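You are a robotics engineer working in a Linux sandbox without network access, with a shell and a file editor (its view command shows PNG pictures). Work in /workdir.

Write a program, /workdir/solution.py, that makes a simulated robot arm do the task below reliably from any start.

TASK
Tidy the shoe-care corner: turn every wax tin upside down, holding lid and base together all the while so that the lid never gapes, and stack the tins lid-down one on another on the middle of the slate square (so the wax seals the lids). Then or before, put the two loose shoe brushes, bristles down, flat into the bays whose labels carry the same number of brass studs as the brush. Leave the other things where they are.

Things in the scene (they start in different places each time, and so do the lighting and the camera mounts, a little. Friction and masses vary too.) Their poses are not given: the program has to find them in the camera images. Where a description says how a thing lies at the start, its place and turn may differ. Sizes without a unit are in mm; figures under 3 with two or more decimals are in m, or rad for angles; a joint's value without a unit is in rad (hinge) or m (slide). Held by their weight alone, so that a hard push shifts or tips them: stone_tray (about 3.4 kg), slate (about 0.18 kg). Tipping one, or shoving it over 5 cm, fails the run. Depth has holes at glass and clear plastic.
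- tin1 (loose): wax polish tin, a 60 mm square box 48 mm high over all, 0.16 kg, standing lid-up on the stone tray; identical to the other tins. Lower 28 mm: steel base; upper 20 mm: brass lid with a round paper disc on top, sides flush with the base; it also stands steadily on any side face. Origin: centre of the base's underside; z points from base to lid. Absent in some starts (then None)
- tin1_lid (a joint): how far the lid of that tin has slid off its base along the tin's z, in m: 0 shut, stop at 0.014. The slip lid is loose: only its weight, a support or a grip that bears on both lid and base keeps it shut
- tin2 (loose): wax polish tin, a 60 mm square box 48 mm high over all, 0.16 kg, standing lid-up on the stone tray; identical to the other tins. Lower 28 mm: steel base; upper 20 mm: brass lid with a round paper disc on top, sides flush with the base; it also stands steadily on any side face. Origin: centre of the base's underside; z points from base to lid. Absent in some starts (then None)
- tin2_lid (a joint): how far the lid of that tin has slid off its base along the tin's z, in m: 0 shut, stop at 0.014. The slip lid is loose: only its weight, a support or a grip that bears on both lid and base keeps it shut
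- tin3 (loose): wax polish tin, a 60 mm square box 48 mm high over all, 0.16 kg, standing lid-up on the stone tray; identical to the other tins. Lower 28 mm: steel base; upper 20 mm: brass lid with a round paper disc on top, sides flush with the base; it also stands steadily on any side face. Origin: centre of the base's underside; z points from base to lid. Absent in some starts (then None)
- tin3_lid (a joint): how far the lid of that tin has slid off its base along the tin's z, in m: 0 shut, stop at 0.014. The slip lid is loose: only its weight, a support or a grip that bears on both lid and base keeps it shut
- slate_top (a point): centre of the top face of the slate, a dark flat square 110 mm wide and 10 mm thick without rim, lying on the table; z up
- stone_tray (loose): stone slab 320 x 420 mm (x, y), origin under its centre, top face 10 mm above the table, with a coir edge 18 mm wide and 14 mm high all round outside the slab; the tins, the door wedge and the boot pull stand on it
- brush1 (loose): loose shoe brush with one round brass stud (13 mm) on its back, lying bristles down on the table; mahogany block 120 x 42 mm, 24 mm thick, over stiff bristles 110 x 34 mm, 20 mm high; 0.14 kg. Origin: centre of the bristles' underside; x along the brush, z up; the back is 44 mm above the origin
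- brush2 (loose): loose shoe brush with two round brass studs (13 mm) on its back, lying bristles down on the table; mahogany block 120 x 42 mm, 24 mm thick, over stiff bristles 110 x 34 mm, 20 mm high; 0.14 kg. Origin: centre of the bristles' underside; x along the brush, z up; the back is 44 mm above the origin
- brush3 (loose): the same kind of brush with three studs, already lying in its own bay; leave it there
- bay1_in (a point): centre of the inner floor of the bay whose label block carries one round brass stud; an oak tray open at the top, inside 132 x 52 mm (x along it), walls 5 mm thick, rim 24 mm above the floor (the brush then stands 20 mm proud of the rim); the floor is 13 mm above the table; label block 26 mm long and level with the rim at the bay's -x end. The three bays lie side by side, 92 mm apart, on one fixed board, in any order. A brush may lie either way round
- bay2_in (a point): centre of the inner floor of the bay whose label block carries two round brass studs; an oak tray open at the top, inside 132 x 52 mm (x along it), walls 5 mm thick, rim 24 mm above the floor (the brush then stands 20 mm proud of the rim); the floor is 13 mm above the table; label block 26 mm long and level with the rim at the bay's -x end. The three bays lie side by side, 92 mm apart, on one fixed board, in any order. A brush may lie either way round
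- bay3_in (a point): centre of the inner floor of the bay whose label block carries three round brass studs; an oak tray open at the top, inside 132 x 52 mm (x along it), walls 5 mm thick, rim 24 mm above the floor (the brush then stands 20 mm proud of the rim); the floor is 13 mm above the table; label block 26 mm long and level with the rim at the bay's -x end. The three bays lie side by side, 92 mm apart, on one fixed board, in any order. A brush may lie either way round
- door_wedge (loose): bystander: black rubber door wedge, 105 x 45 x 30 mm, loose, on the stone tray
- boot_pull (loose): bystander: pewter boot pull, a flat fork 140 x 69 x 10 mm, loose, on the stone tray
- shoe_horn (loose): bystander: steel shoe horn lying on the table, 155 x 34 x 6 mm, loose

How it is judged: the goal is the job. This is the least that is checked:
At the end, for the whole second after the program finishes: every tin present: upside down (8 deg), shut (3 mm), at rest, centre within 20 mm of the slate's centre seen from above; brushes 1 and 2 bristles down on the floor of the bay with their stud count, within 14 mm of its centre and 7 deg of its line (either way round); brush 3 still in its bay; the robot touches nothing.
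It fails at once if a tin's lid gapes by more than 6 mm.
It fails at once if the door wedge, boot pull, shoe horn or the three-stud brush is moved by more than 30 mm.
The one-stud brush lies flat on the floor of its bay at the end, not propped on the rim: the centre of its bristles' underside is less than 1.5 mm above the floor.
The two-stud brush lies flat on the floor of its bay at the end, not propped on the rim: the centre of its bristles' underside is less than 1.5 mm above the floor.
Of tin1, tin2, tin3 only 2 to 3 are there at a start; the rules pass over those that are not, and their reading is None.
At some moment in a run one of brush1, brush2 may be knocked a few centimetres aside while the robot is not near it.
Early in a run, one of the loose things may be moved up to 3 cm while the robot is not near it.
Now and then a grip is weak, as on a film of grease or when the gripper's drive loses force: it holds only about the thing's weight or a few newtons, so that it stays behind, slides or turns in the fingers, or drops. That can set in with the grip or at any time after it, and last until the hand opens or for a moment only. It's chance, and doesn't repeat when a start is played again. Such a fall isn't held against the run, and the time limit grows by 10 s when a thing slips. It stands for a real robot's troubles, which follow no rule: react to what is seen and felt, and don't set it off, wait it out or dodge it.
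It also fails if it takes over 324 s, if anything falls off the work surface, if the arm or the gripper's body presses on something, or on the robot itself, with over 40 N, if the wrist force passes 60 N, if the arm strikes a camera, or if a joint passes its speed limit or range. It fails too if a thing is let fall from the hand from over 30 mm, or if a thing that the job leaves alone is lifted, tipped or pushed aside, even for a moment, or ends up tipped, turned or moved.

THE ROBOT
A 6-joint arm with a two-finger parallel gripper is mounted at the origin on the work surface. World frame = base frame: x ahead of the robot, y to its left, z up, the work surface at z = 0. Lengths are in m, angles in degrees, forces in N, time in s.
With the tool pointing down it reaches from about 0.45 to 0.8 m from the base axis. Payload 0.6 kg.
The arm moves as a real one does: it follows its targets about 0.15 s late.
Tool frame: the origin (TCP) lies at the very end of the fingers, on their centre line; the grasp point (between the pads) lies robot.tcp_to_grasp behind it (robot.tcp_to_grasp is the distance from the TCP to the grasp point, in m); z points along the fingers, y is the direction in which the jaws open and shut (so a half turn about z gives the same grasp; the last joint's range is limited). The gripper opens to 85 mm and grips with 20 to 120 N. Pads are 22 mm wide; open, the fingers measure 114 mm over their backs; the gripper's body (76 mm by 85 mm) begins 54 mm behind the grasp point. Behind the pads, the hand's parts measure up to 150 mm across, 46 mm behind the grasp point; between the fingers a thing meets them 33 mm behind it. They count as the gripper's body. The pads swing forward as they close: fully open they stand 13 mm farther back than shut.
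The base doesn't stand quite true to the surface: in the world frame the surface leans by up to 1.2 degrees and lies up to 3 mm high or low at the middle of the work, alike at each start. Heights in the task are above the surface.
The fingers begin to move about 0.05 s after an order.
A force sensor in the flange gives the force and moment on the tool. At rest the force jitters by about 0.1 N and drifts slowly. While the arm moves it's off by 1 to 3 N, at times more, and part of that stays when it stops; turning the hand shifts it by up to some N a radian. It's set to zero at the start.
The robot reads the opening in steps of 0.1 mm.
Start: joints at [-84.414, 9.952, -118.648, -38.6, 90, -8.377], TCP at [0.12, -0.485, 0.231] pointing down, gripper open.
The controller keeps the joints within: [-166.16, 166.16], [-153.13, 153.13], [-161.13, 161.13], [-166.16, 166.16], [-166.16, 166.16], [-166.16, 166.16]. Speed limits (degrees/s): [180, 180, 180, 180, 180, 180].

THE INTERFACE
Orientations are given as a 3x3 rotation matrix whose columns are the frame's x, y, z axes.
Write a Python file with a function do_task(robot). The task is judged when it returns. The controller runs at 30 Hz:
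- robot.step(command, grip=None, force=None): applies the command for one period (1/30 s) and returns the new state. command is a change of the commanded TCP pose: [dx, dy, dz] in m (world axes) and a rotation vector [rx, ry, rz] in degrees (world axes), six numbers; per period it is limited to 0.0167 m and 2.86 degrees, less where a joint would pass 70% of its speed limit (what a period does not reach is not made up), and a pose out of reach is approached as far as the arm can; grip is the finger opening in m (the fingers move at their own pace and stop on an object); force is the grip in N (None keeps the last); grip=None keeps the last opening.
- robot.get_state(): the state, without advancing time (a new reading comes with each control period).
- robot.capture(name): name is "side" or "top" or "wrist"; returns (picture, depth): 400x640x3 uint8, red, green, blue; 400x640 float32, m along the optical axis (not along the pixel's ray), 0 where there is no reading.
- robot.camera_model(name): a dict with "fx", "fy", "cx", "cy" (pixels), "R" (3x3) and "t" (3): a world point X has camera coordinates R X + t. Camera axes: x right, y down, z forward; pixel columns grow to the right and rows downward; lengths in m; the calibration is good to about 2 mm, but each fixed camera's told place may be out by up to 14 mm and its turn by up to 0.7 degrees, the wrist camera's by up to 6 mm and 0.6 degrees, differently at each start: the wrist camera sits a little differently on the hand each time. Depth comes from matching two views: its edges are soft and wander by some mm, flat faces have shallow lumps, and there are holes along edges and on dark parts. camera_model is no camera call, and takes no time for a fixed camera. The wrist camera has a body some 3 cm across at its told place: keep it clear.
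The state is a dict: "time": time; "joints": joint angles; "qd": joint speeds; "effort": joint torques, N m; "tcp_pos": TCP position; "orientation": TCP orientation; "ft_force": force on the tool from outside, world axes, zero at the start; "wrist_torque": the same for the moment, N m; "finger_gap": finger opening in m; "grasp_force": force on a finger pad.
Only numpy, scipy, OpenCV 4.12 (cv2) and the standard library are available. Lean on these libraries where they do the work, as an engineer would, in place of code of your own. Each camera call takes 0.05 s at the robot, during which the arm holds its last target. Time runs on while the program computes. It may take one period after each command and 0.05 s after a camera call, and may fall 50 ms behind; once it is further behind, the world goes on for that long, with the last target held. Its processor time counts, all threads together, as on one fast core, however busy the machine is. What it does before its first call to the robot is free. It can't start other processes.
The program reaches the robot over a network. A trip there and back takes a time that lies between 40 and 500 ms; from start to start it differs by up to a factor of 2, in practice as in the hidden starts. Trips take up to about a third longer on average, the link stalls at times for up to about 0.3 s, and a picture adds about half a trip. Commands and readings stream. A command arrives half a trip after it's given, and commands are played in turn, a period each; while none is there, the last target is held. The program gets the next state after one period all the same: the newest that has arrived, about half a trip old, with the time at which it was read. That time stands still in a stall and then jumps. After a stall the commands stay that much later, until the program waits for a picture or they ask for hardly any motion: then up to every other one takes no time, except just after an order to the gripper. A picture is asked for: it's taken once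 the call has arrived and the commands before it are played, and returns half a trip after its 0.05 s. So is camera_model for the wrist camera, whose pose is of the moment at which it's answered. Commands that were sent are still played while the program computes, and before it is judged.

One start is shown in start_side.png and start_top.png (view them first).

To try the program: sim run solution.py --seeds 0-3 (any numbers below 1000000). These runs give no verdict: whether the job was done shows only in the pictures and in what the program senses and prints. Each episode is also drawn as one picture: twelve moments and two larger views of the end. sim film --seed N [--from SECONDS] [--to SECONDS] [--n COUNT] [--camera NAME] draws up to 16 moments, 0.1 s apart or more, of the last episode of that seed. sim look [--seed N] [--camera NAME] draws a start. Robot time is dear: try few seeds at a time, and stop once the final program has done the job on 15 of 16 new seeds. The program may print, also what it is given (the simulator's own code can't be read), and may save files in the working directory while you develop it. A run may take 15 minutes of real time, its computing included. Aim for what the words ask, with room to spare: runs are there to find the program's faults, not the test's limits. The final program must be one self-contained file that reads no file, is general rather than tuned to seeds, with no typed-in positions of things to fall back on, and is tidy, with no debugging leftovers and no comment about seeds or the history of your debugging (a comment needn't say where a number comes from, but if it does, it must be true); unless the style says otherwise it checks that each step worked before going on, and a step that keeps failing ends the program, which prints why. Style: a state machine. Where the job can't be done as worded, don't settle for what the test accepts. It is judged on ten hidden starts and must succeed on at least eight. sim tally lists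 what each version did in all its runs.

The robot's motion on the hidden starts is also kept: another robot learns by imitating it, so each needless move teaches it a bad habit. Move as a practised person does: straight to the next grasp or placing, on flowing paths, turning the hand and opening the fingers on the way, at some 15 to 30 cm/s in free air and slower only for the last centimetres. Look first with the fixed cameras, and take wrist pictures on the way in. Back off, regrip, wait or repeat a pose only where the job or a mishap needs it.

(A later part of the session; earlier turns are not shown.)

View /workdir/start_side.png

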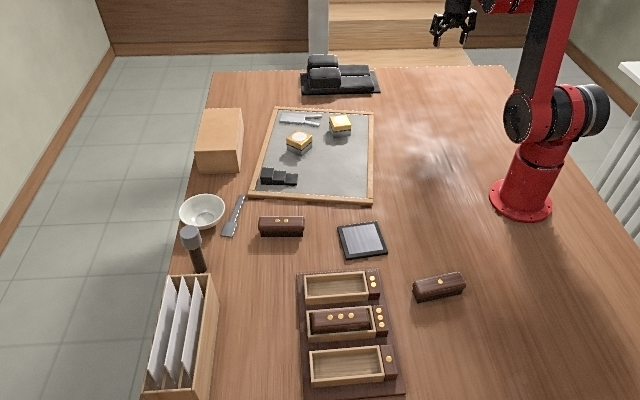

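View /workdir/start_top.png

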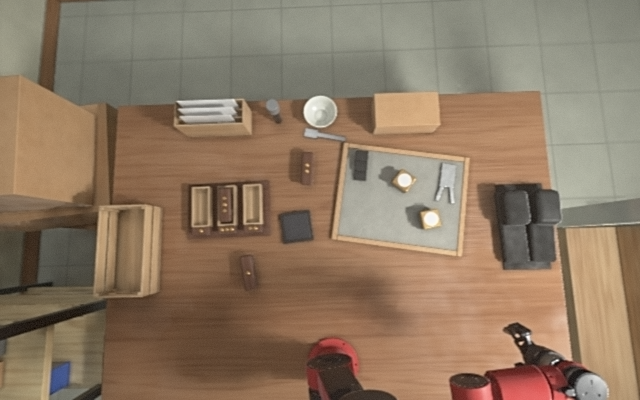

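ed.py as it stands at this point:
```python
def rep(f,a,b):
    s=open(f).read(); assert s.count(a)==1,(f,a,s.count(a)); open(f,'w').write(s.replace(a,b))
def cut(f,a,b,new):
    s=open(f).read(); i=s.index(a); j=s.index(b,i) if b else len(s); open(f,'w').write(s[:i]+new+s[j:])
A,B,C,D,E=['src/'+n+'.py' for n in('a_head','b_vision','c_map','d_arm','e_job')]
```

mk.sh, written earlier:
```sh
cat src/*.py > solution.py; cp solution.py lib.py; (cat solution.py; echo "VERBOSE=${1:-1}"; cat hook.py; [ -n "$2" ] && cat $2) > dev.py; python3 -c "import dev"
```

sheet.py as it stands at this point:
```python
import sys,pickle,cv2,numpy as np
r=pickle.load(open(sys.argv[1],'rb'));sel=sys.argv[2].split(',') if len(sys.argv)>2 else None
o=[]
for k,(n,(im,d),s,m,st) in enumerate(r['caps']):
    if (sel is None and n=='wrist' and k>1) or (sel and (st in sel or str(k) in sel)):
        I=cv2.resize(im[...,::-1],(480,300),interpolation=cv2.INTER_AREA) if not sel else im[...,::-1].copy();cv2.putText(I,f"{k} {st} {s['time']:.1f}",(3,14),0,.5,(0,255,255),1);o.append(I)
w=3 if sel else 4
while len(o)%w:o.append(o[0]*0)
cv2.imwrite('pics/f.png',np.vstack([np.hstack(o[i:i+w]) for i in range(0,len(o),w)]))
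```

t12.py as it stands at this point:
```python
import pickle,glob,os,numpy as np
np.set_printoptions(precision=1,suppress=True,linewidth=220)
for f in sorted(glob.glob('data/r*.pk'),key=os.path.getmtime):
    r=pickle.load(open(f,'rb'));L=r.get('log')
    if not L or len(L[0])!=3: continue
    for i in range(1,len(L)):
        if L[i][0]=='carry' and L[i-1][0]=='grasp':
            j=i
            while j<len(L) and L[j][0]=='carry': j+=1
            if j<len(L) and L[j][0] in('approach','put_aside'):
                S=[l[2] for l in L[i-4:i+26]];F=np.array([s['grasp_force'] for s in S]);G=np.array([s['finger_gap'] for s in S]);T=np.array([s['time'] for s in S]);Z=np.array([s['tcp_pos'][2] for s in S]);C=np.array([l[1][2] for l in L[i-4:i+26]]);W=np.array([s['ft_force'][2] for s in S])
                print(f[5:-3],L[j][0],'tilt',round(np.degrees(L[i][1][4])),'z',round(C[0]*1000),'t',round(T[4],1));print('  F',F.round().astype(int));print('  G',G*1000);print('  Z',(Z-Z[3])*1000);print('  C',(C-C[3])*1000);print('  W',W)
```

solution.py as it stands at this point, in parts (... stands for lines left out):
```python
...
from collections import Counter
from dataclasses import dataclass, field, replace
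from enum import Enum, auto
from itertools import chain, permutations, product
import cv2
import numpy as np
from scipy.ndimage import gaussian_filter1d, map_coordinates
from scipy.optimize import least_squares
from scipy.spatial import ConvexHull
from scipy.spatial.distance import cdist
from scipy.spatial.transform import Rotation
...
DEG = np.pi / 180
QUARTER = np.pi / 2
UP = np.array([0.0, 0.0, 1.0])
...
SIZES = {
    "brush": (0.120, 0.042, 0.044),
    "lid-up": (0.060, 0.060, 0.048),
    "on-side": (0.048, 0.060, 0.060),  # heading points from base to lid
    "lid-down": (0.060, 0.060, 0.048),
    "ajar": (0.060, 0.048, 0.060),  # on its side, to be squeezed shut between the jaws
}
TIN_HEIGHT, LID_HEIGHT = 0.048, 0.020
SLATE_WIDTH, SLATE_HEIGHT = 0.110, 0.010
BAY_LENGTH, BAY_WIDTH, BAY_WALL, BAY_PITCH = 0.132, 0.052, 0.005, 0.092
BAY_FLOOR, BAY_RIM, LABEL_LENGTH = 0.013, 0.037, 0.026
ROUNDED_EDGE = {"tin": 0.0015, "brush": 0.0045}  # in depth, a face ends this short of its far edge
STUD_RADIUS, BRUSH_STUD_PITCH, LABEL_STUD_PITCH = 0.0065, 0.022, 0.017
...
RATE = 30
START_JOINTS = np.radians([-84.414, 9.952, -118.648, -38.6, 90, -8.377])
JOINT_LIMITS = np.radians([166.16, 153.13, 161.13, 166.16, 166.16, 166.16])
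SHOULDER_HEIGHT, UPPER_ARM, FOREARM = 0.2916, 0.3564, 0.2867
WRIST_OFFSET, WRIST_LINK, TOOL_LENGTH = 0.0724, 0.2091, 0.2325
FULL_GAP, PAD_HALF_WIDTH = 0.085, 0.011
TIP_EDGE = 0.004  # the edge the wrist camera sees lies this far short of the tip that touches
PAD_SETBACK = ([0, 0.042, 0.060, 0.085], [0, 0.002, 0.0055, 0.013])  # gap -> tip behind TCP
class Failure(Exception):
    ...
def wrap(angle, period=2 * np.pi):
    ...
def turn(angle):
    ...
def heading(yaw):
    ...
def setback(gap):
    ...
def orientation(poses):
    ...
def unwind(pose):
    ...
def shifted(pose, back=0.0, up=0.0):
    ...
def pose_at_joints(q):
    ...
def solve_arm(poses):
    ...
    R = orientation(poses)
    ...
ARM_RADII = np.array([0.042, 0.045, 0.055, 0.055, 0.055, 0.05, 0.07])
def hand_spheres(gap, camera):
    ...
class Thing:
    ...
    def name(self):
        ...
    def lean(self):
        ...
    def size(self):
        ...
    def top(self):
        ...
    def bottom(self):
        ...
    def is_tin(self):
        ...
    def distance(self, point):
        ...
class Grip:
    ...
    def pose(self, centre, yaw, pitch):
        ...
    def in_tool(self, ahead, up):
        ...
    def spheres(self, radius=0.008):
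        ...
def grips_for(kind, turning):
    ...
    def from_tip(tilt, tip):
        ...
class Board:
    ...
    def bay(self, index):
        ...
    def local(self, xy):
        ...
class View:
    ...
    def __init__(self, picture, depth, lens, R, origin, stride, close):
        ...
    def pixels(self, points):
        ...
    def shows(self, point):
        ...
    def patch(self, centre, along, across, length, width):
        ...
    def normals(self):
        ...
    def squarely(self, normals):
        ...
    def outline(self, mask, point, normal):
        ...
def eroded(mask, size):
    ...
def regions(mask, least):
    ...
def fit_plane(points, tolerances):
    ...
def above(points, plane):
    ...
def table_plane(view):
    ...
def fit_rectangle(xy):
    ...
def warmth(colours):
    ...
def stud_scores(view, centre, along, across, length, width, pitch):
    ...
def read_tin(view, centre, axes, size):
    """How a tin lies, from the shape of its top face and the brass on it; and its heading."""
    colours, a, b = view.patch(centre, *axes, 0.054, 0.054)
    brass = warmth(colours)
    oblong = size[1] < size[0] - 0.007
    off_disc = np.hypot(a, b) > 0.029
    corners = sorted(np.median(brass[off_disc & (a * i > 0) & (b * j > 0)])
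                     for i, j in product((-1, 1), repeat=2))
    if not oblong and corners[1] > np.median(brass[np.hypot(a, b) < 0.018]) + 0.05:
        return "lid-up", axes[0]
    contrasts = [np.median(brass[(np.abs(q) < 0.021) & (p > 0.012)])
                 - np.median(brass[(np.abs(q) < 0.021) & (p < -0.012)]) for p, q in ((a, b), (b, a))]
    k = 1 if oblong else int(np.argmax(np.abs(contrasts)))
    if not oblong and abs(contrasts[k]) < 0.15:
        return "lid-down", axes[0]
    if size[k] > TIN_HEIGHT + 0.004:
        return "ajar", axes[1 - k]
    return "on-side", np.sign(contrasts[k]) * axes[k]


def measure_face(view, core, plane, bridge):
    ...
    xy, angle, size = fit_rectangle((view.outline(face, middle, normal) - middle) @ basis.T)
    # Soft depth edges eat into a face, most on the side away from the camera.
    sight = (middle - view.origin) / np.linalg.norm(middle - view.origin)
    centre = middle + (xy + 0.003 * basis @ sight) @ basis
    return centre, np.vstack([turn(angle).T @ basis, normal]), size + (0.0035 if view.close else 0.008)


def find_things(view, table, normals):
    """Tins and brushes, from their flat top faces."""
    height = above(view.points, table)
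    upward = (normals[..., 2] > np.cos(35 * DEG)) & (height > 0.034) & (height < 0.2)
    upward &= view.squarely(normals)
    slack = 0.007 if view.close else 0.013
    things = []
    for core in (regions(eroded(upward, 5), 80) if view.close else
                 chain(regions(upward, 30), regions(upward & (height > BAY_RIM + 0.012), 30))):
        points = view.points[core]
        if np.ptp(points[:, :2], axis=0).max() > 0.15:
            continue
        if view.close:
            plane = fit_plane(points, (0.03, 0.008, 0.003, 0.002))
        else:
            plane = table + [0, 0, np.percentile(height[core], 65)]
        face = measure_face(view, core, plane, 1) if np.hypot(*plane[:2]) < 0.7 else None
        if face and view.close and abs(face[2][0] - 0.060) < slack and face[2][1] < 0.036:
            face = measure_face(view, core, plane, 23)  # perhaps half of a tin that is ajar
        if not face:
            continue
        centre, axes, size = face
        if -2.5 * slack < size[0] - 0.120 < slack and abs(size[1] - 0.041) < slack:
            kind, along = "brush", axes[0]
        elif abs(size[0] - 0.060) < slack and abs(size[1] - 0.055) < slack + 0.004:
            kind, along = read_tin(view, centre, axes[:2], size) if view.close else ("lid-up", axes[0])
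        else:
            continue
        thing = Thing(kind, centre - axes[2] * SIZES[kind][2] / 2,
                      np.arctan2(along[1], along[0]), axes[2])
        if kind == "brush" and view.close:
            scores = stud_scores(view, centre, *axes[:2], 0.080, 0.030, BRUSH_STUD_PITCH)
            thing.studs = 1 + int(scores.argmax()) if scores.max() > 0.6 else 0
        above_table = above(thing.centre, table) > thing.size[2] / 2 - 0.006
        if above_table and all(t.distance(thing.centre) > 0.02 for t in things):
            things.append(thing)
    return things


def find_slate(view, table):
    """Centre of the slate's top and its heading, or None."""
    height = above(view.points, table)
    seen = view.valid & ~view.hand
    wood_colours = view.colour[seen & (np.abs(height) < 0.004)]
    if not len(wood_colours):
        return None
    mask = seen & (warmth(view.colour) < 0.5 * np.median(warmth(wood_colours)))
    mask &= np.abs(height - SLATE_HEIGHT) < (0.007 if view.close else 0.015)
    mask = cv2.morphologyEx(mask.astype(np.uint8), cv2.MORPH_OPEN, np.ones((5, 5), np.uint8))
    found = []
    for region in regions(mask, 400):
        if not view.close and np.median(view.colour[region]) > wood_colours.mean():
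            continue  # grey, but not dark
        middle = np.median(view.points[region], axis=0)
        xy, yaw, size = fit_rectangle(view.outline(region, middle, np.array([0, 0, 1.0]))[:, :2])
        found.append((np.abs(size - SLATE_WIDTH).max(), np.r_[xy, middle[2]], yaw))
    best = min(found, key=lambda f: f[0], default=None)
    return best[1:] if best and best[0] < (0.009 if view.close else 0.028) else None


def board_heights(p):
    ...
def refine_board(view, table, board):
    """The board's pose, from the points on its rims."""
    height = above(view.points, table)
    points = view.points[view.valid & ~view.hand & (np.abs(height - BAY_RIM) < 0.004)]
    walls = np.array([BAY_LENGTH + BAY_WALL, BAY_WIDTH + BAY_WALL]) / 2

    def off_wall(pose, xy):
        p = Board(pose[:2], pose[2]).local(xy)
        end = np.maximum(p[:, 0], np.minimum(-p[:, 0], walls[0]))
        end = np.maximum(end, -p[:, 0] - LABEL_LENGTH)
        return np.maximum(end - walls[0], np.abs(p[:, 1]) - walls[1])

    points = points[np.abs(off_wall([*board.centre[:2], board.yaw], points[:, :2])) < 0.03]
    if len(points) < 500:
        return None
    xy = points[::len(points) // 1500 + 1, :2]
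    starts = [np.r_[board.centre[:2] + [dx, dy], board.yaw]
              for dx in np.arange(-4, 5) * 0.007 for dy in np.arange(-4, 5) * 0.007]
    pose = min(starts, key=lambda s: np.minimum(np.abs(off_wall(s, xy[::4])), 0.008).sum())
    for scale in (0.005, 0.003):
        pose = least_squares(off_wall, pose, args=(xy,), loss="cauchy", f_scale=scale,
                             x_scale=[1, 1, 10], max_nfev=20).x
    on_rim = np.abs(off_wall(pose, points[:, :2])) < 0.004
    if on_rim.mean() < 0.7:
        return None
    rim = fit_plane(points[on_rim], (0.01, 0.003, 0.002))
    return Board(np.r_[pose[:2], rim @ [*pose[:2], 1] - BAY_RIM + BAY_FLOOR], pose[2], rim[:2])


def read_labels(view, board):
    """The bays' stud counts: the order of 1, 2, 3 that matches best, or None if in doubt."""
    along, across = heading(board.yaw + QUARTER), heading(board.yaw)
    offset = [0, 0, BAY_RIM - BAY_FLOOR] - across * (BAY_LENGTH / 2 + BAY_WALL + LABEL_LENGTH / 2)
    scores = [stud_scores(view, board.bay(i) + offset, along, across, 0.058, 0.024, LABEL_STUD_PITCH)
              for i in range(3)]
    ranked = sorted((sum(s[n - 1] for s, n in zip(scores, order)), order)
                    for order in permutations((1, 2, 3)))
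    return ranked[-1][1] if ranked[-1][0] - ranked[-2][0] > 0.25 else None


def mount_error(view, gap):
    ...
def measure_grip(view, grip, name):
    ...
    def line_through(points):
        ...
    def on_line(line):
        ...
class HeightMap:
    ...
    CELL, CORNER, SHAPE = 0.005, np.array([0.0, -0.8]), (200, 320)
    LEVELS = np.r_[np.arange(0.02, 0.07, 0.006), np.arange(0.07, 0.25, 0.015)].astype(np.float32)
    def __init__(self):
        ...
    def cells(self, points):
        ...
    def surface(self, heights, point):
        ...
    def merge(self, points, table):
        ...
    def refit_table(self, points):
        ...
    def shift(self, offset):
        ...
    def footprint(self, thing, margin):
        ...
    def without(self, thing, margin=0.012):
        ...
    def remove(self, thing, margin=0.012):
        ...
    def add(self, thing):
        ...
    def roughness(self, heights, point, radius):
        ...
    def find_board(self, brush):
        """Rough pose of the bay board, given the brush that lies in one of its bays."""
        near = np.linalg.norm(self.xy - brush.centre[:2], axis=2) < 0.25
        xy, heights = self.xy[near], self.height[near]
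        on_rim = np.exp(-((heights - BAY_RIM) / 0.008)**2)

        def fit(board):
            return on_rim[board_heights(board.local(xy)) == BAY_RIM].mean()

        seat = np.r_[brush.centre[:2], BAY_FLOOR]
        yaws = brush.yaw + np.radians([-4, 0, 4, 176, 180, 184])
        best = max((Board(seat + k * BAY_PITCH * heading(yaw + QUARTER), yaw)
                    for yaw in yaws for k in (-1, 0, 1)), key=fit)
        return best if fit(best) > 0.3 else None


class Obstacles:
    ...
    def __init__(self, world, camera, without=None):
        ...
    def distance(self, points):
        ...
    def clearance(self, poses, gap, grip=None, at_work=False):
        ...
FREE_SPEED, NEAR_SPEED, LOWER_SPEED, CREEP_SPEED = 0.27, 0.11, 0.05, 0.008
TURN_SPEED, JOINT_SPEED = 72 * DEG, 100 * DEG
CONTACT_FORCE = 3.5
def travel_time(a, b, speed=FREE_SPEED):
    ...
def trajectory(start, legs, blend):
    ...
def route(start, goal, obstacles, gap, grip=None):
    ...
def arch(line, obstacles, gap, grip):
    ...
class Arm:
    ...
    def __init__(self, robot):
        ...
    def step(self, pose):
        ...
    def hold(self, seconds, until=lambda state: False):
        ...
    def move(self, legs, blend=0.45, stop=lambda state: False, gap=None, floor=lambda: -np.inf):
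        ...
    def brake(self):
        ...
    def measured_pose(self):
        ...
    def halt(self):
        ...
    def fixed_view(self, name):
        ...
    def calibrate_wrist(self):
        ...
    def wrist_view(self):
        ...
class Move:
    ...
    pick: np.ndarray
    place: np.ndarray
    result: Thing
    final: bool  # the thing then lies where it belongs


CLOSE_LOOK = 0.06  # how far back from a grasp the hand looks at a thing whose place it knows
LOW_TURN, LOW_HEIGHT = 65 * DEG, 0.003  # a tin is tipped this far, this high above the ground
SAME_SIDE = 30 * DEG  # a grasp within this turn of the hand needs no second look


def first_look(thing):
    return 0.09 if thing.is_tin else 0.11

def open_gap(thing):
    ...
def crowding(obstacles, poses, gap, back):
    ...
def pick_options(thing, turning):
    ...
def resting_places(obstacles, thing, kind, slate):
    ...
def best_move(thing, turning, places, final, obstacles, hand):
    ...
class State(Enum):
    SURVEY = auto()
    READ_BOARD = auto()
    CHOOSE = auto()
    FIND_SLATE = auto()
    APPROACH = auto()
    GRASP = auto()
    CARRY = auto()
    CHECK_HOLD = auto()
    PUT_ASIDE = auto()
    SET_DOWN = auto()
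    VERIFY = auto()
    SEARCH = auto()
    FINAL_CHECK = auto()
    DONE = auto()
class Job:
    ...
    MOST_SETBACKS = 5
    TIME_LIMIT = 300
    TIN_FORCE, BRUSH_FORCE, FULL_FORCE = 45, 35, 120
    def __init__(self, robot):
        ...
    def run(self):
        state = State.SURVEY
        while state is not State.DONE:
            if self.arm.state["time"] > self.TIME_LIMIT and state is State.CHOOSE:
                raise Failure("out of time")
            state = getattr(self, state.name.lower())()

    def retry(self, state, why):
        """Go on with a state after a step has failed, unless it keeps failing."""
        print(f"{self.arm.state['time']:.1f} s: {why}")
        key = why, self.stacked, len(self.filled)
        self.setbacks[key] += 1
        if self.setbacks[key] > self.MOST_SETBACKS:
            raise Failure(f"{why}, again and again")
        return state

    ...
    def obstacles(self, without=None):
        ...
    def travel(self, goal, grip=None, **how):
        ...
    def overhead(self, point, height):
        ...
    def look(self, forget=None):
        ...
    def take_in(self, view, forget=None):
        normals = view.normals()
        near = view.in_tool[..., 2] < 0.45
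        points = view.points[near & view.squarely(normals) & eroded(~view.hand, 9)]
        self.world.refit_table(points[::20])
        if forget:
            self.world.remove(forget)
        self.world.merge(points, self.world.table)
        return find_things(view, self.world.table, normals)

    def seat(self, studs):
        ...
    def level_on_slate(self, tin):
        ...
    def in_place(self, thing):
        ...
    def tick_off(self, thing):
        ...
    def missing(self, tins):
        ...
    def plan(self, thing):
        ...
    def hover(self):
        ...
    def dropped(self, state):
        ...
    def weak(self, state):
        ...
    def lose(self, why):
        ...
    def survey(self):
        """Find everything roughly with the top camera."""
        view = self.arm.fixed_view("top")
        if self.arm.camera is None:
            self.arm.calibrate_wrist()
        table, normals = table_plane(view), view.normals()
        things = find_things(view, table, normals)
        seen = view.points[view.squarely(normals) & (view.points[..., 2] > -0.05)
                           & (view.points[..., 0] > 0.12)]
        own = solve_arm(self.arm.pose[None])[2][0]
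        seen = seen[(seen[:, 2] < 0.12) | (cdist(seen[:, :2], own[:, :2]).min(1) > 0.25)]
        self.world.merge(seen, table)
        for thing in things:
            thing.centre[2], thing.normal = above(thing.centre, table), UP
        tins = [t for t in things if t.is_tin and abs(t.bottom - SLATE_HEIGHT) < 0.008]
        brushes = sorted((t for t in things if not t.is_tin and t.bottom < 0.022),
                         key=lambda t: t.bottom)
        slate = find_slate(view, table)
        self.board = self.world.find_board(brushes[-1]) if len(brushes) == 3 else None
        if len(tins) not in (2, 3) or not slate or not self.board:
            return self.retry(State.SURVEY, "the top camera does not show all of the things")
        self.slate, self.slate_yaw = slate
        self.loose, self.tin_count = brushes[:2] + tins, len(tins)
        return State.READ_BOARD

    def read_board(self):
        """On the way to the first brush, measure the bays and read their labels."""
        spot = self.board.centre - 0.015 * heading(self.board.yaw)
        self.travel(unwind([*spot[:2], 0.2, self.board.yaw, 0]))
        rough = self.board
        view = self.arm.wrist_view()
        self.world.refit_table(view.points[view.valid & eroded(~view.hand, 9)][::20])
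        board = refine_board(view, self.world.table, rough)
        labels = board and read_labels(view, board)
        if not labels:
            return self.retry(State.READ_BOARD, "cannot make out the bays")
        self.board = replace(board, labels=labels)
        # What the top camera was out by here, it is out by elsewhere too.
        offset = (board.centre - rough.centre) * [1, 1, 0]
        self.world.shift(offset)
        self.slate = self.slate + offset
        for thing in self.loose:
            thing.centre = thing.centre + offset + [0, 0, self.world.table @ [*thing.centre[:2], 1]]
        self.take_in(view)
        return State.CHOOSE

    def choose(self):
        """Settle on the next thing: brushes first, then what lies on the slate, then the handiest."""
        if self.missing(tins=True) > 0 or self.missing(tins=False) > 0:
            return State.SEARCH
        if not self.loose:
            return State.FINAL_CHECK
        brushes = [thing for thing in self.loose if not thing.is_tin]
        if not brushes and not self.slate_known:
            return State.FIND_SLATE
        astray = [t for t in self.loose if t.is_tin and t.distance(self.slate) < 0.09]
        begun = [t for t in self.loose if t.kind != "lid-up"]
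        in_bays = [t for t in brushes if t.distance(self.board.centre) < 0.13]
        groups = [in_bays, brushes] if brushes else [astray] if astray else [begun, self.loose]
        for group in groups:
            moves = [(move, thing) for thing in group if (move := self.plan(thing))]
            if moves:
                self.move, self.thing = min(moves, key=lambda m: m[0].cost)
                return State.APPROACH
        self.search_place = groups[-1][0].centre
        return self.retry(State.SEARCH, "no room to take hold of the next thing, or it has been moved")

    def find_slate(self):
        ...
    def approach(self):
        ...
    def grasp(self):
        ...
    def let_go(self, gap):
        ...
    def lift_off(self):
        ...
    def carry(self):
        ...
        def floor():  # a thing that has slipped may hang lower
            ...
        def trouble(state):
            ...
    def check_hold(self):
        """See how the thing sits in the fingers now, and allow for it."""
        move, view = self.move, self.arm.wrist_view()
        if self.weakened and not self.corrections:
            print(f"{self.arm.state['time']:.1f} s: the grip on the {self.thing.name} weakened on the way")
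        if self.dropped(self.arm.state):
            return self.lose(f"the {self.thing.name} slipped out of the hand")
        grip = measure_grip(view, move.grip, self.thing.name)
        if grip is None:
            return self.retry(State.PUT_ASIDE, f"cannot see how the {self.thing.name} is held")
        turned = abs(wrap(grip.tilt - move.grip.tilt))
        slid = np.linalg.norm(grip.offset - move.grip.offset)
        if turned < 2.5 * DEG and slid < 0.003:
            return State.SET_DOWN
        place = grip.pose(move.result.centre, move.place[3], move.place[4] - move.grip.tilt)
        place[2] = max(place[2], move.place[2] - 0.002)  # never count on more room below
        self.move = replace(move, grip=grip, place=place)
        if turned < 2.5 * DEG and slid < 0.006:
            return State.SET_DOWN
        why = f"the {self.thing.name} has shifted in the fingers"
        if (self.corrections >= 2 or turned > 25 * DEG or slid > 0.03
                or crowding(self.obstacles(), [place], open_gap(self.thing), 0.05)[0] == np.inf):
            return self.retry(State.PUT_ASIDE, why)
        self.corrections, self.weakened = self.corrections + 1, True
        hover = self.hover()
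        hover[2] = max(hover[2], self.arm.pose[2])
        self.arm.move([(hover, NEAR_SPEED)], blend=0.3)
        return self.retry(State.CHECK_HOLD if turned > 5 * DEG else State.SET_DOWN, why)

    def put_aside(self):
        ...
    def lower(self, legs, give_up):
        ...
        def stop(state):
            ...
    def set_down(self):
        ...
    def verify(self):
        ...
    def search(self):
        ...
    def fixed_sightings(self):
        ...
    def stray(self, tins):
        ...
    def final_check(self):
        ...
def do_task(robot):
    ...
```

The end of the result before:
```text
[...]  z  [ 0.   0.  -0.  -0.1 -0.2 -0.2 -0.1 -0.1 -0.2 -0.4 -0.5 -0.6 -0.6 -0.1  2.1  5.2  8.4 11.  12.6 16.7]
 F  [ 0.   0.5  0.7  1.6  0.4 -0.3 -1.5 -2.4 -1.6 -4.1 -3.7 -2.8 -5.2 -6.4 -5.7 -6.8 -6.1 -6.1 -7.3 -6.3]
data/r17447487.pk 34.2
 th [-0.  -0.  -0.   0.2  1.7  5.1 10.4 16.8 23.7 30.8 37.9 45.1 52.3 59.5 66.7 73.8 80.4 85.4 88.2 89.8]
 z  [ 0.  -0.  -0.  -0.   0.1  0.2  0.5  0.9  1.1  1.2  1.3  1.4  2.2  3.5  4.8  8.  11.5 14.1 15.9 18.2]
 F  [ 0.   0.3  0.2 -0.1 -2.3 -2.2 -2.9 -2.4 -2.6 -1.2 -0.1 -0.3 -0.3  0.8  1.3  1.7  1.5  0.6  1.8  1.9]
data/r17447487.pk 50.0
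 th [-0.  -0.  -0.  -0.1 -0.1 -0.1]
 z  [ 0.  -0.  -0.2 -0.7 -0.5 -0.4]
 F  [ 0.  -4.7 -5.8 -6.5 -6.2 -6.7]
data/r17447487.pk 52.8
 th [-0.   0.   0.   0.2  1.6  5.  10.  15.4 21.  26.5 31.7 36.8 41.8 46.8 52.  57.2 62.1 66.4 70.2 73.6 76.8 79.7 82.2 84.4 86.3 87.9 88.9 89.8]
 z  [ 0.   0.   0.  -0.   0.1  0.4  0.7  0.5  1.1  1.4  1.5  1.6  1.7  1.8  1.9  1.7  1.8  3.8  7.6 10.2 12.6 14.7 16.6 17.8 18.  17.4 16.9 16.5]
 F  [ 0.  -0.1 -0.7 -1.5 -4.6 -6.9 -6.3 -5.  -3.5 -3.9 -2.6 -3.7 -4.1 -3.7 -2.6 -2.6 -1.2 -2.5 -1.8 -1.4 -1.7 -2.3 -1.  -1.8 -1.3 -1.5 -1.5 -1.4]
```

```bash
cd /workdir && cat > p18.py <<'EOF'
from ed import *
rep(E,"LOW_TURN, LOW_HEIGHT = 65 * DEG, 0.003  # a tin is tipped this far, this high above the ground","LOW_TURN = 65 * DEG  # how far a tin is tipped close to the ground\nLOW_HEIGHT = 0.0055  # and how close; the lagging arm takes some 3 mm off that")
EOF
python3 p18.py; sh mk.sh 0; sim film --seed 208 --from 33.9 --to 38 --n 16 --camera wrist
```

```text
picture: /workdir/pics/part_5_208.png
```

View /workdir/pics/part_5_208.png

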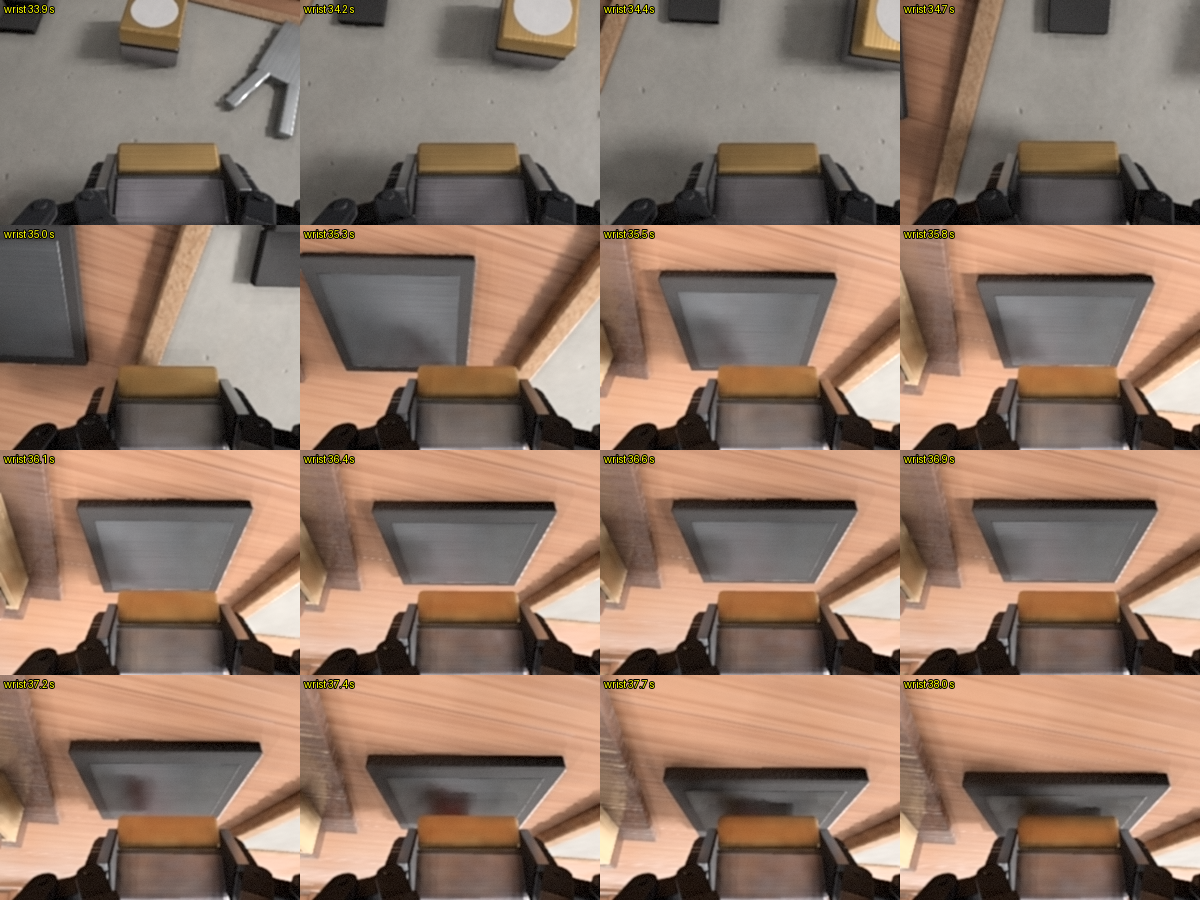

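```bash
cd /workdir && cat > p19.py <<'EOF'
from ed import *
rep(E,'''        if self.weakened and not self.corrections:
            print(f"{self.arm.state['time']:.1f} s: the grip on the {self.thing.name} weakened on the way")
''','''        if self.weakened and not self.corrections:
            self.report(f"the grip on the {self.thing.name} weakened on the way")
''')
rep(E,'''    def retry(self, state, why):
        """Go on with a state after a step has failed, unless it keeps failing."""
        print(f"{self.arm.state['time']:.1f} s: {why}")
''','''    def report(self, what):
        print(f"{self.arm.state['time']:.1f} s: {what}")

    def retry(self, state, why):
        """Go on with a state after a step has failed, unless it keeps failing."""
        self.report(why)
''')
rep(E,'"no room to take hold of the next thing, or it has been moved"','"the next thing is hemmed in, or has been moved"')
EOF
python3 p19.py; sh mk.sh 0; awk 'length>104' solution.py; md5sum solution.py; sim run solution.py --seeds 300-307 2>&1 | grep -v "drawn"
```

```text
6a573da2e5ceace275fd2993236797e4  solution.py
seed 300: ran (74.09 s, 0.9 s of it while the program computed)
  peaks (forces smoothed over 0.04 s; joint_speed as a share of its limit): {'wrist_N': 10.63, 'joint_speed': 0.56}
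  printed:
    Done: the brushes lie in their bays and the tins are stacked lid-down on the slate.
seed 301: ran (28.76 s, 0.34 s of it while the program computed)
  peaks (forces smoothed over 0.04 s; joint_speed as a share of its limit): {'wrist_N': 5.17, 'joint_speed': 0.26}
  printed:
    23.3 s: cannot make out the slate
    24.1 s: cannot make out the slate
    24.9 s: cannot make out the slate
    25.7 s: cannot make out the slate
    26.5 s: cannot make out the slate
    27.3 s: cannot make out the slate
    Stopped: cannot make out the slate, again and again.
seed 302: ran (76.53 s, 0.86 s of it while the program computed)
  peaks (forces smoothed over 0.04 s; joint_speed as a share of its limit): {'wrist_N': 7.66, 'joint_speed': 0.58}
  printed:
    13.2 s: the next thing is hemmed in, or has been moved
    34.7 s: the grip on the tin weakened as it began to turn
    60.9 s: the grip on the tin weakened as it began to turn
    Done: the brushes lie in their bays and the tins are stacked lid-down on the slate.
seed 303: ran (62.43 s, 0.75 s of it while the program computed)
  peaks (forces smoothed over 0.04 s; joint_speed as a share of its limit): {'wrist_N': 6.32, 'joint_speed': 0.56}
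  printed:
    16.6 s: the grip on the brush gave way at the lift
    53.3 s: the grip on the tin gave way at the lift
    Done: the brushes lie in their bays and the tins are stacked lid-down on the slate.
seed 304: ran (58.17 s, 0.62 s of it while the program computed)
  peaks (forces smoothed over 0.04 s; joint_speed as a share of its limit): {'wrist_N': 14.84, 'joint_speed': 0.56}
  printed:
    Done: the brushes lie in their bays and the tins are stacked lid-down on the slate.
seed 305: ran (56.03 s, 0.67 s of it while the program computed)
  peaks (forces smoothed over 0.04 s; joint_speed as a share of its limit): {'wrist_N': 8.56, 'joint_speed': 0.57}
  printed:
    Done: the brushes lie in their bays and the tins are stacked lid-down on the slate.
seed 306: ran (62.22 s, 0.62 s of it while the program computed)
  peaks (forces smoothed over 0.04 s; joint_speed as a share of its limit): {'wrist_N': 10.32, 'joint_speed': 0.56}
  printed:
    33.9 s: the grip on the tin gave way at the lift
    46.1 s: the grip on the tin gave way at the lift
    Done: the brushes lie in their bays and the tins are stacked lid-down on the slate.
seed 307: ran (78.38 s, 0.83 s of it while the program computed)
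  peaks (forces smoothed over 0.04 s; joint_speed as a share of its limit): {'wrist_N': 9.63, 'joint_speed': 0.57}
  printed:
    72.5 s: the grip on the tin weakened on the way
    72.9 s: the tin has shifted in the fingers
    Done: the brushes lie in their bays and the tins are stacked lid-down on the slate.
8 run
```

```bash
cd /workdir && sim run dev.py --seeds 301 | tee out.txt; cat rv.py; ls pics/*_30?.png
```

```text
seed 301: ran (28.82 s, 0.38 s of it while the program computed)
  peaks (forces smoothed over 0.04 s; joint_speed as a share of its limit): {'wrist_N': 5.87, 'joint_speed': 0.26}
  printed:
    23.3 s: cannot make out the slate
    24.1 s: cannot make out the slate
    24.9 s: cannot make out the slate
    25.7 s: cannot make out the slate
    26.5 s: cannot make out the slate
    27.3 s: cannot make out the slate
    Stopped: cannot make out the slate, again and again.
    data/r17640836.pk
    clear r148 a111 c13 a89 c14 f89 f151 f150 f150 f150
    weak []
    sd [['-0.4', '7.7'], ['-0.1', '6.6']]
    ch []
    vf [' [-0.5  0.1 -1.8]', ' [-0.9 -0.1 -1.9]']
seed 301 drawn, picture: /workdir/pics/film_91_301.png
1 run
from lib import *
import pickle
np.set_printoptions(precision=4,suppress=True,linewidth=200)
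def load(f): return pickle.load(open(f,'rb'))
def view(r,k):
    n,c,s,m,st=r['caps'][k]
    class R:
        def get_state(_):return dict(s,qd=np.zeros(6))
        def capture(_,n):return c
        def camera_model(_,n):return m
        def step(_,*a,**k):return s
    a=Arm(R());a.lens,a.camera_R,a.camera=r['cam']
    return a.wrist_view() if n=='wrist' else a.fixed_view(n)
def draw(v,t,I,z=1,o=(0,0)):
    a=heading(t.yaw);b=heading(t.yaw+QUARTER)
    for h in(1,):
        c=np.array([t.centre+t.size[0]/2*i*a+t.size[1]/2*j*b+UP*h*t.size[2]/2 for i,j in((1,1),(1,-1),(-1,-1),(-1,1))])
        cv2.polylines(I,[np.rint(((v.pixels(c)-o)+.5)*z-.5).astype('i4')],True,(0,255,0))
pics/film_90_300.png
pics/film_90_301.png
pics/film_90_302.png
pics/film_90_303.png
pics/film_90_304.png
pics/film_90_305.png
pics/film_90_306.png
pics/film_90_307.png
pics/film_91_301.png
```

```bash
cd /workdir && cat > t15.py <<'EOF'
from rv import *
r=load('data/r17640836.pk')
k=[i for i,c in enumerate(r['caps']) if c[4]=='find_slate' and c[0]=='wrist']
rows=[]
for i in k[:2]:
    v=view(r,i);table=r['table'];height=above(v.points,table);seen=v.valid&~v.hand
    wc=v.colour[seen&(np.abs(height)<.004)];w=warmth(v.colour);print(np.median(warmth(wc)))
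    m1=seen&(w<.5*np.median(warmth(wc)));m2=np.abs(height-.01)<.007
    g=lambda a:np.repeat(np.clip(a,0,255).astype('u1')[...,None],3,2)
    rows.append(np.hstack([v.colour[...,::-1].astype('u1'),g(height*10000+50),g(w*600+50),g(m1*80+m2*160)]))
cv2.imwrite('pics/f.png',np.vstack(rows))
EOF
python3 t15.py
```

View /workdir/pics/f.png

```text
0.25448027
0.2551724
```

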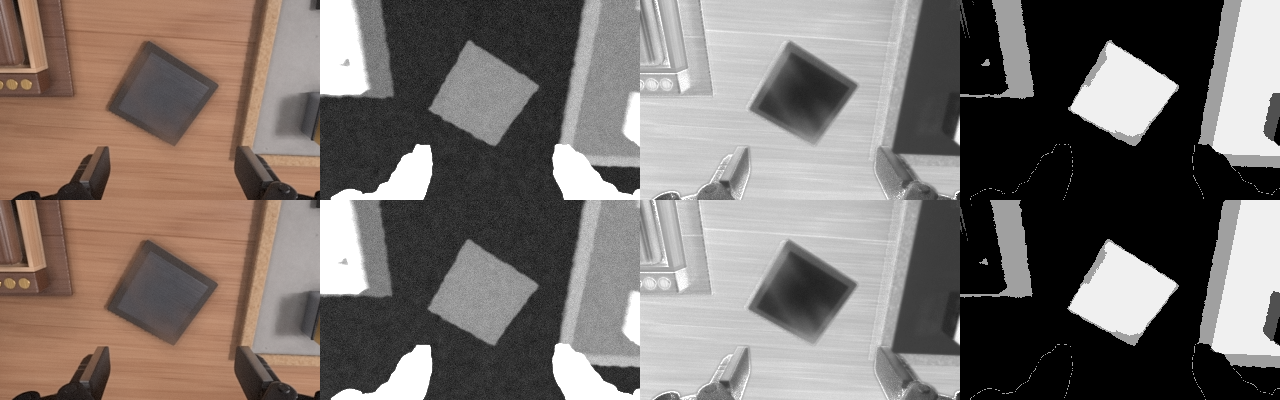

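```bash
cd /workdir && cp lib.py lib_old.py && cat > p20.py <<'EOF'
from ed import *
cut(B,"    mask = seen & (warmth(view.colour) < 0.5","    best = min(found",'''    level = seen & (np.abs(height - SLATE_HEIGHT) < (0.0055 if view.close else 0.015))
    tint = warmth(view.colour) / np.median(warmth(wood_colours))
    found = []
    for warmest in (0.5, 0.7, np.inf if view.close else 0.35):  # the light may tint the slate
        mask = (level & (tint < warmest)).astype(np.uint8)
        for region in regions(cv2.morphologyEx(mask, cv2.MORPH_OPEN, np.ones((5, 5), np.uint8)), 400):
            if not view.close and np.median(view.colour[region]) > wood_colours.mean():
                continue  # grey, but not dark
            middle = np.median(view.points[region], axis=0)
            xy, yaw, size = fit_rectangle(view.outline(region, middle, UP)[:, :2])
            found.append((np.abs(size - SLATE_WIDTH).max(), np.r_[xy, middle[2]], yaw))
''')
EOF
python3 p20.py; sh mk.sh 0; cat > t16.py <<'EOF'
from rv import *
import lib,lib_old,glob,os,time,re
src=open('lib.py').read()
def variant(src):
    ns={};exec(src.replace("return best[1:] if best and best[0] < (0.009 if view.close else 0.028) else None","return best"),ns);return ns['find_slate']
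new=variant(src);old=variant(open('lib_old.py').read())
for f in sorted(glob.glob('data/r*.pk'),key=os.path.getmtime):
    try:
        r=load(f);k=[i for i,c in enumerate(r['caps']) if c[4]=='find_slate' and c[0]=='wrist'][0]
        t=view(r,0);v=view(r,k)
    except Exception as e: continue
    tb=table_plane(t);a,b=old(t,tb),new(t,tb);c=old(v,r['table']);t0=time.process_time();d=new(v,r['table']);t0=time.process_time()-t0
    print(f[5:-3],f"top {a[0]*1e3:.1f} {b[0]*1e3:.1f} d {np.linalg.norm(a[1]-b[1])*1e3:.1f} | wrist {c[0]*1e3:.1f} {d[0]*1e3:.1f} d {np.linalg.norm(c[1]-d[1])*1e3:.1f} h {above(d[1],r['table'])*1e3:.1f} top-wrist {np.linalg.norm((b[1]-d[1])[:2])*1e3:.0f} {t0*1e3:.0f}ms")
EOF
python3 t16.py
```

```text
r15073399 top 15.3 10.1 d 1.4 | wrist 3.8 2.0 d 0.7 h 10.0 top-wrist 23 6ms
r15207248 top 15.1 9.3 d 0.2 | wrist 4.2 2.6 d 0.6 h 9.8 top-wrist 2 9ms
r15213071 top 14.3 7.9 d 0.4 | wrist 3.9 2.6 d 0.2 h 9.7 top-wrist 14 8ms
r15221855 top 13.8 4.4 d 2.9 | wrist 3.5 1.8 d 0.5 h 9.9 top-wrist 12 7ms
r15230456 top 16.5 10.9 d 1.4 | wrist 4.8 2.7 d 0.5 h 9.7 top-wrist 14 8ms
r15510212 top 14.4 5.7 d 3.0 | wrist 3.9 2.3 d 0.8 h 10.0 top-wrist 9 8ms
r15511109 top 14.0 7.8 d 1.1 | wrist 5.2 2.3 d 0.2 h 9.8 top-wrist 17 5ms
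r15521777 top 14.1 8.6 d 0.4 | wrist 3.6 2.8 d 0.3 h 9.4 top-wrist 2 7ms
r15524087 top 16.7 11.0 d 0.9 | wrist 3.4 2.2 d 0.5 h 10.4 top-wrist 7 6ms
r15560342 top 18.0 11.0 d 0.4 | wrist 4.1 3.4 d 0.2 h 8.7 top-wrist 16 7ms
r15562184 top 15.7 10.8 d 1.5 | wrist 4.0 1.7 d 0.2 h 9.8 top-wrist 13 8ms
r15567971 top 17.6 13.7 d 0.6 | wrist 4.8 2.3 d 0.6 h 10.1 top-wrist 2 8ms
r15579942 top 14.2 6.0 d 1.4 | wrist 3.4 2.3 d 0.3 h 9.6 top-wrist 9 9ms
r15712424 top 18.0 11.0 d 0.4 | wrist 4.3 3.0 d 0.0 h 9.3 top-wrist 17 7ms
r15715540 top 14.0 7.8 d 1.1 | wrist 5.2 2.1 d 0.3 h 9.8 top-wrist 17 6ms
r15771960 top 18.5 11.8 d 0.1 | wrist 4.2 2.3 d 0.7 h 9.3 top-wrist 7 7ms
r15948664 top 16.0 9.1 d 1.3 | wrist 3.7 2.1 d 0.8 h 9.5 top-wrist 19 8ms
r15954436 top 14.2 10.1 d 1.7 | wrist 4.9 2.8 d 0.4 h 9.7 top-wrist 12 8ms
r15959207 top 17.1 11.6 d 1.9 | wrist 5.0 2.6 d 0.6 h 9.5 top-wrist 40 8ms
r15968356 top 18.6 14.9 d 1.1 | wrist 5.1 3.0 d 0.5 h 9.4 top-wrist 18 8ms
r16001339 top 16.6 10.6 d 1.0 | wrist 4.1 2.2 d 0.6 h 10.2 top-wrist 10 7ms
r16002799 top 11.9 4.4 d 1.9 | wrist 3.0 2.2 d 0.3 h 10.3 top-wrist 17 8ms
r16010622 top 18.2 12.3 d 0.6 | wrist 4.7 2.5 d 0.1 h 9.8 top-wrist 17 8ms
r16024180 top 13.5 5.1 d 2.0 | wrist 3.5 1.6 d 0.5 h 10.0 top-wrist 10 7ms
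r16049097 top 17.4 11.1 d 0.8 | wrist 5.1 4.2 d 0.0 h 9.5 top-wrist 20 7ms
r16059511 top 16.9 13.2 d 0.7 | wrist 4.3 2.8 d 0.3 h 9.8 top-wrist 15 9ms
r16060309 top 18.2 12.6 d 0.6 | wrist 3.8 2.3 d 0.3 h 9.6 top-wrist 11 7ms
r16085837 top 14.6 7.9 d 1.1 | wrist 3.9 2.4 d 0.2 h 10.1 top-wrist 14 6ms
r16195312 top 17.7 12.1 d 0.6 | wrist 4.4 2.6 d 0.3 h 10.2 top-wrist 13 7ms
r16205838 top 17.5 13.2 d 1.4 | wrist 5.1 3.8 d 0.3 h 9.0 top-wrist 23 7ms
r16211815 top 15.8 10.5 d 0.9 | wrist 4.5 3.1 d 0.6 h 10.0 top-wrist 18 6ms
r16213329 top 16.4 12.7 d 2.3 | wrist 4.1 1.9 d 0.2 h 10.1 top-wrist 2 8ms
r16333290 top 17.7 12.1 d 0.6 | wrist 4.4 2.5 d 0.3 h 10.2 top-wrist 13 7ms
r16340756 top 15.7 9.5 d 1.8 | wrist 3.7 3.1 d 0.3 h 8.8 top-wrist 8 7ms
r16342827 top 20.4 15.4 d 0.7 | wrist 4.1 2.5 d 0.6 h 9.8 top-wrist 1 7ms
r16492942 top 16.8 7.3 d 1.0 | wrist 3.5 2.2 d 0.5 h 10.1 top-wrist 17 7ms
r16493407 top 14.2 10.4 d 1.2 | wrist 4.4 2.8 d 0.3 h 9.8 top-wrist 7 6ms
r16499073 top 15.7 8.4 d 0.8 | wrist 3.7 1.9 d 0.3 h 9.7 top-wrist 7 7ms
r16500950 top 18.8 11.8 d 0.5 | wrist 3.7 2.1 d 0.6 h 10.1 top-wrist 13 7ms
r16545790 top 14.0 4.9 d 3.8 | wrist 3.6 2.7 d 0.2 h 9.4 top-wrist 17 6ms
r16556223 top 14.9 8.5 d 2.0 | wrist 4.4 1.8 d 0.3 h 10.3 top-wrist 23 8ms
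r16559697 top 15.0 8.2 d 1.0 | wrist 3.8 1.7 d 0.6 h 10.0 top-wrist 14 7ms
r16563418 top 14.8 10.4 d 1.6 | wrist 4.9 3.2 d 0.5 h 9.2 top-wrist 7 7ms
r16806977 top 14.1 3.5 d 3.1 | wrist 4.8 2.8 d 0.3 h 9.4 top-wrist 9 5ms
r17441716 top 12.4 3.2 d 3.3 | wrist 4.1 1.4 d 0.5 h 10.6 top-wrist 3 8ms
r17447487 top 18.3 10.8 d 0.5 | wrist 4.6 2.9 d 0.5 h 9.1 top-wrist 39 8ms
r17450592 top 13.4 7.0 d 0.9 | wrist 3.5 2.6 d 0.7 h 9.4 top-wrist 12 7ms
r17456163 top 14.0 7.8 d 0.5 | wrist 3.7 2.1 d 0.5 h 10.1 top-wrist 13 9ms
r17640836 top 16.9 10.7 d 1.6 | wrist 11.1 1.9 d 2.6 h 9.6 top-wrist 31 7ms
```

```bash
cd /workdir && cat > t17.py <<'EOF'
from rv import *
import glob,os,collections
M=collections.defaultdict(list)
src=open('lib.py').read()
def ins(a,b):
    global src
    assert src.count(a)==1,a; src=src.replace(a,b)
ins("        thing = Thing(kind, centre - axes[2]","        M[(view.close,kind,'L')].append(size[0]*1e3);M[(view.close,kind,'W')].append(size[1]*1e3)\n        thing = Thing(kind, centre - axes[2]")
ins("            thing.studs = 1 + int","            M['stud'].append(scores.max());M['stud2'].append(np.diff(np.sort(scores))[-1])\n            thing.studs = 1 + int")
ins("    return ranked[-1][1] if","    M['label'].append(ranked[-1][0]-ranked[-2][0])\n    return ranked[-1][1] if")
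ins("    if on_rim.mean() < 0.7:","    M['onrim'].append(on_rim.mean())\n    if on_rim.mean() < 0.7:")
ins("        return best if fit(best) > 0.3","        M['boardfit'].append(fit(best))\n        return best if fit(best) > 0.3")
ins("    if not oblong and corners[1] >","    not oblong and M['disc'].append(corners[1]-np.median(brass[np.hypot(a, b) < 0.018]))\n    if not oblong and corners[1] >")
ins("    if not oblong and abs(contrasts[k])","    M[('contrast',bool(oblong))].append(abs(contrasts[k]))\n    if not oblong and abs(contrasts[k])")
ins("        slate = find_slate(view, table)\n","        slate = find_slate(view, table);M['tinb']+=[t.bottom*1e3 for t in things if t.is_tin];M['brb']+=[t.bottom*1e3 for t in things if not t.is_tin]\n")
ins("        rough = self.board\n","        rough = self.board\n")
ins("        self.world.shift(offset)","        M['offset'].append(np.abs(offset).max()*1e3);self.world.shift(offset)")
ns={'M':M};exec(src,ns)
import rv
for k in('Arm',): setattr(rv,k,ns[k])
for f in sorted(glob.glob('data/r*.pk'),key=os.path.getmtime)[12:]:
    r=load(f)
    try:
        j=ns['Job'].__new__(ns['Job'])
        class R:
            def get_state(_):return r['caps'][0][2]
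        j.__init__(R());j.arm.camera=r['cam'][2];j.arm.fixed_view=lambda n:view(r,0);j.survey()
        k=[i for i,c in enumerate(r['caps']) if c[4]=='read_board'][-1];j.travel=lambda *a,**k:0;j.arm.wrist_view=lambda:view(r,k);j.read_board()
        for i,c in enumerate(r['caps']):
            if c[0]=='wrist' and c[4] in('approach','verify'):
                v=view(r,i);ns['find_things'](v,r['table'],v.normals())
    except Exception as e: print(f,repr(e))
for k,v in M.items():
    v=np.array(v,float);print(k,len(v),np.percentile(v,[0,1,5,50,95,99,100]).round(2))
print(np.histogram(M['disc'],np.arange(-.2,.6,.025)))
print(np.histogram(M[('contrast',False)],np.arange(0,.6,.025)))
print(np.histogram(M['brb'],np.arange(-10,26,2)))
EOF
python3 t17.py
```

```text
(False, 'brush', 'L') 164 [ 93.32  99.83 106.51 114.94 121.75 124.45 126.35]
(False, 'brush', 'W') 164 [28.7  29.12 33.49 37.85 42.69 43.8  44.58]
(False, 'lid-up', 'L') 220 [47.03 47.82 54.44 59.37 64.22 67.82 68.26]
(False, 'lid-up', 'W') 220 [38.49 39.65 45.47 56.17 60.9  62.15 62.94]
tinb 104 [ 6.79  7.12  7.57  9.45 11.46 12.36 12.79]
brb 122 [-2.38 -2.16 -1.74  0.73 13.6  54.43 65.26]
boardfit 40 [0.37 0.38 0.41 0.45 0.5  0.51 0.51]
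onrim 40 [0.95 0.95 0.95 0.97 0.98 0.98 0.98]
label 40 [0.98 0.98 0.98 1.01 1.04 1.07 1.08]
offset 40 [ 3.31  3.59  4.29 10.77 17.24 21.04 21.75]
(True, 'brush', 'L') 314 [103.92 106.78 112.35 114.38 115.65 115.98 116.47]
(True, 'brush', 'W') 314 [34.   34.68 36.87 38.04 38.67 38.98 46.5 ]
stud 314 [0.13 0.76 0.87 0.93 0.94 0.95 0.95]
stud2 314 [0.02 0.18 0.41 0.46 0.79 0.81 0.82]
disc 267 [-0.07 -0.05 -0.01  0.    0.3   0.32  0.33]
('contrast', False) 148 [0.   0.   0.   0.01 0.06 0.06 0.35]
(True, 'lid-down', 'L') 147 [56.51 56.75 58.29 60.13 63.5  65.6  66.67]
(True, 'lid-down', 'W') 147 [50.98 53.36 55.52 58.42 59.48 59.69 59.74]
('contrast', True) 119 [0.   0.   0.01 0.3  0.32 0.34 0.35]
(True, 'ajar', 'L') 15 [59.51 59.6  59.95 65.66 66.93 66.95 66.95]
(True, 'ajar', 'W') 15 [52.05 52.06 52.08 55.87 58.24 58.52 58.59]
(True, 'lid-up', 'L') 119 [58.02 58.41 58.7  59.56 60.23 60.41 60.42]
(True, 'lid-up', 'W') 119 [57.27 57.52 58.03 58.72 59.38 59.44 59.53]
(True, 'on-side', 'L') 105 [54.39 56.07 58.5  59.19 59.65 60.   60.16]
(True, 'on-side', 'W') 105 [44.75 47.62 47.84 48.54 49.62 51.67 51.98]
(array([ 0,  0,  0,  0,  0,  1,  7, 66, 74,  0,  0,  1,  0,  1,  2,  4,  1, 14, 27, 51, 17,  1,  0,  0,  0,  0,  0,  0,  0,  0,  0]), array([-0.2  , -0.175, -0.15 , -0.125, -0.1  , -0.075, -0.05 , -0.025, -0.   ,  0.025,  0.05 ,  0.075,  0.1  ,  0.125,  0.15 ,  0.175,  0.2  ,  0.225,  0.25 ,  0.275,  0.3  ,  0.325,  0.35 ,  0.375,
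        0.4  ,  0.425,  0.45 ,  0.475,  0.5  ,  0.525,  0.55 ,  0.575]))
(array([120,  19,   8,   0,   0,   0,   0,   0,   0,   0,   0,   0,   0,   1,   0,   0,   0,   0,   0,   0,   0,   0,   0]), array([0.   , 0.025, 0.05 , 0.075, 0.1  , 0.125, 0.15 , 0.175, 0.2  , 0.225, 0.25 , 0.275, 0.3  , 0.325, 0.35 , 0.375, 0.4  , 0.425, 0.45 , 0.475, 0.5  , 0.525, 0.55 , 0.575]))
(array([ 0,  0,  0,  4, 36, 39,  1,  0,  0,  0, 15, 22,  3,  0,  0,  0,  0]), array([-10,  -8,  -6,  -4,  -2,   0,   2,   4,   6,   8,  10,  12,  14,  16,  18,  20,  22,  24]))
```

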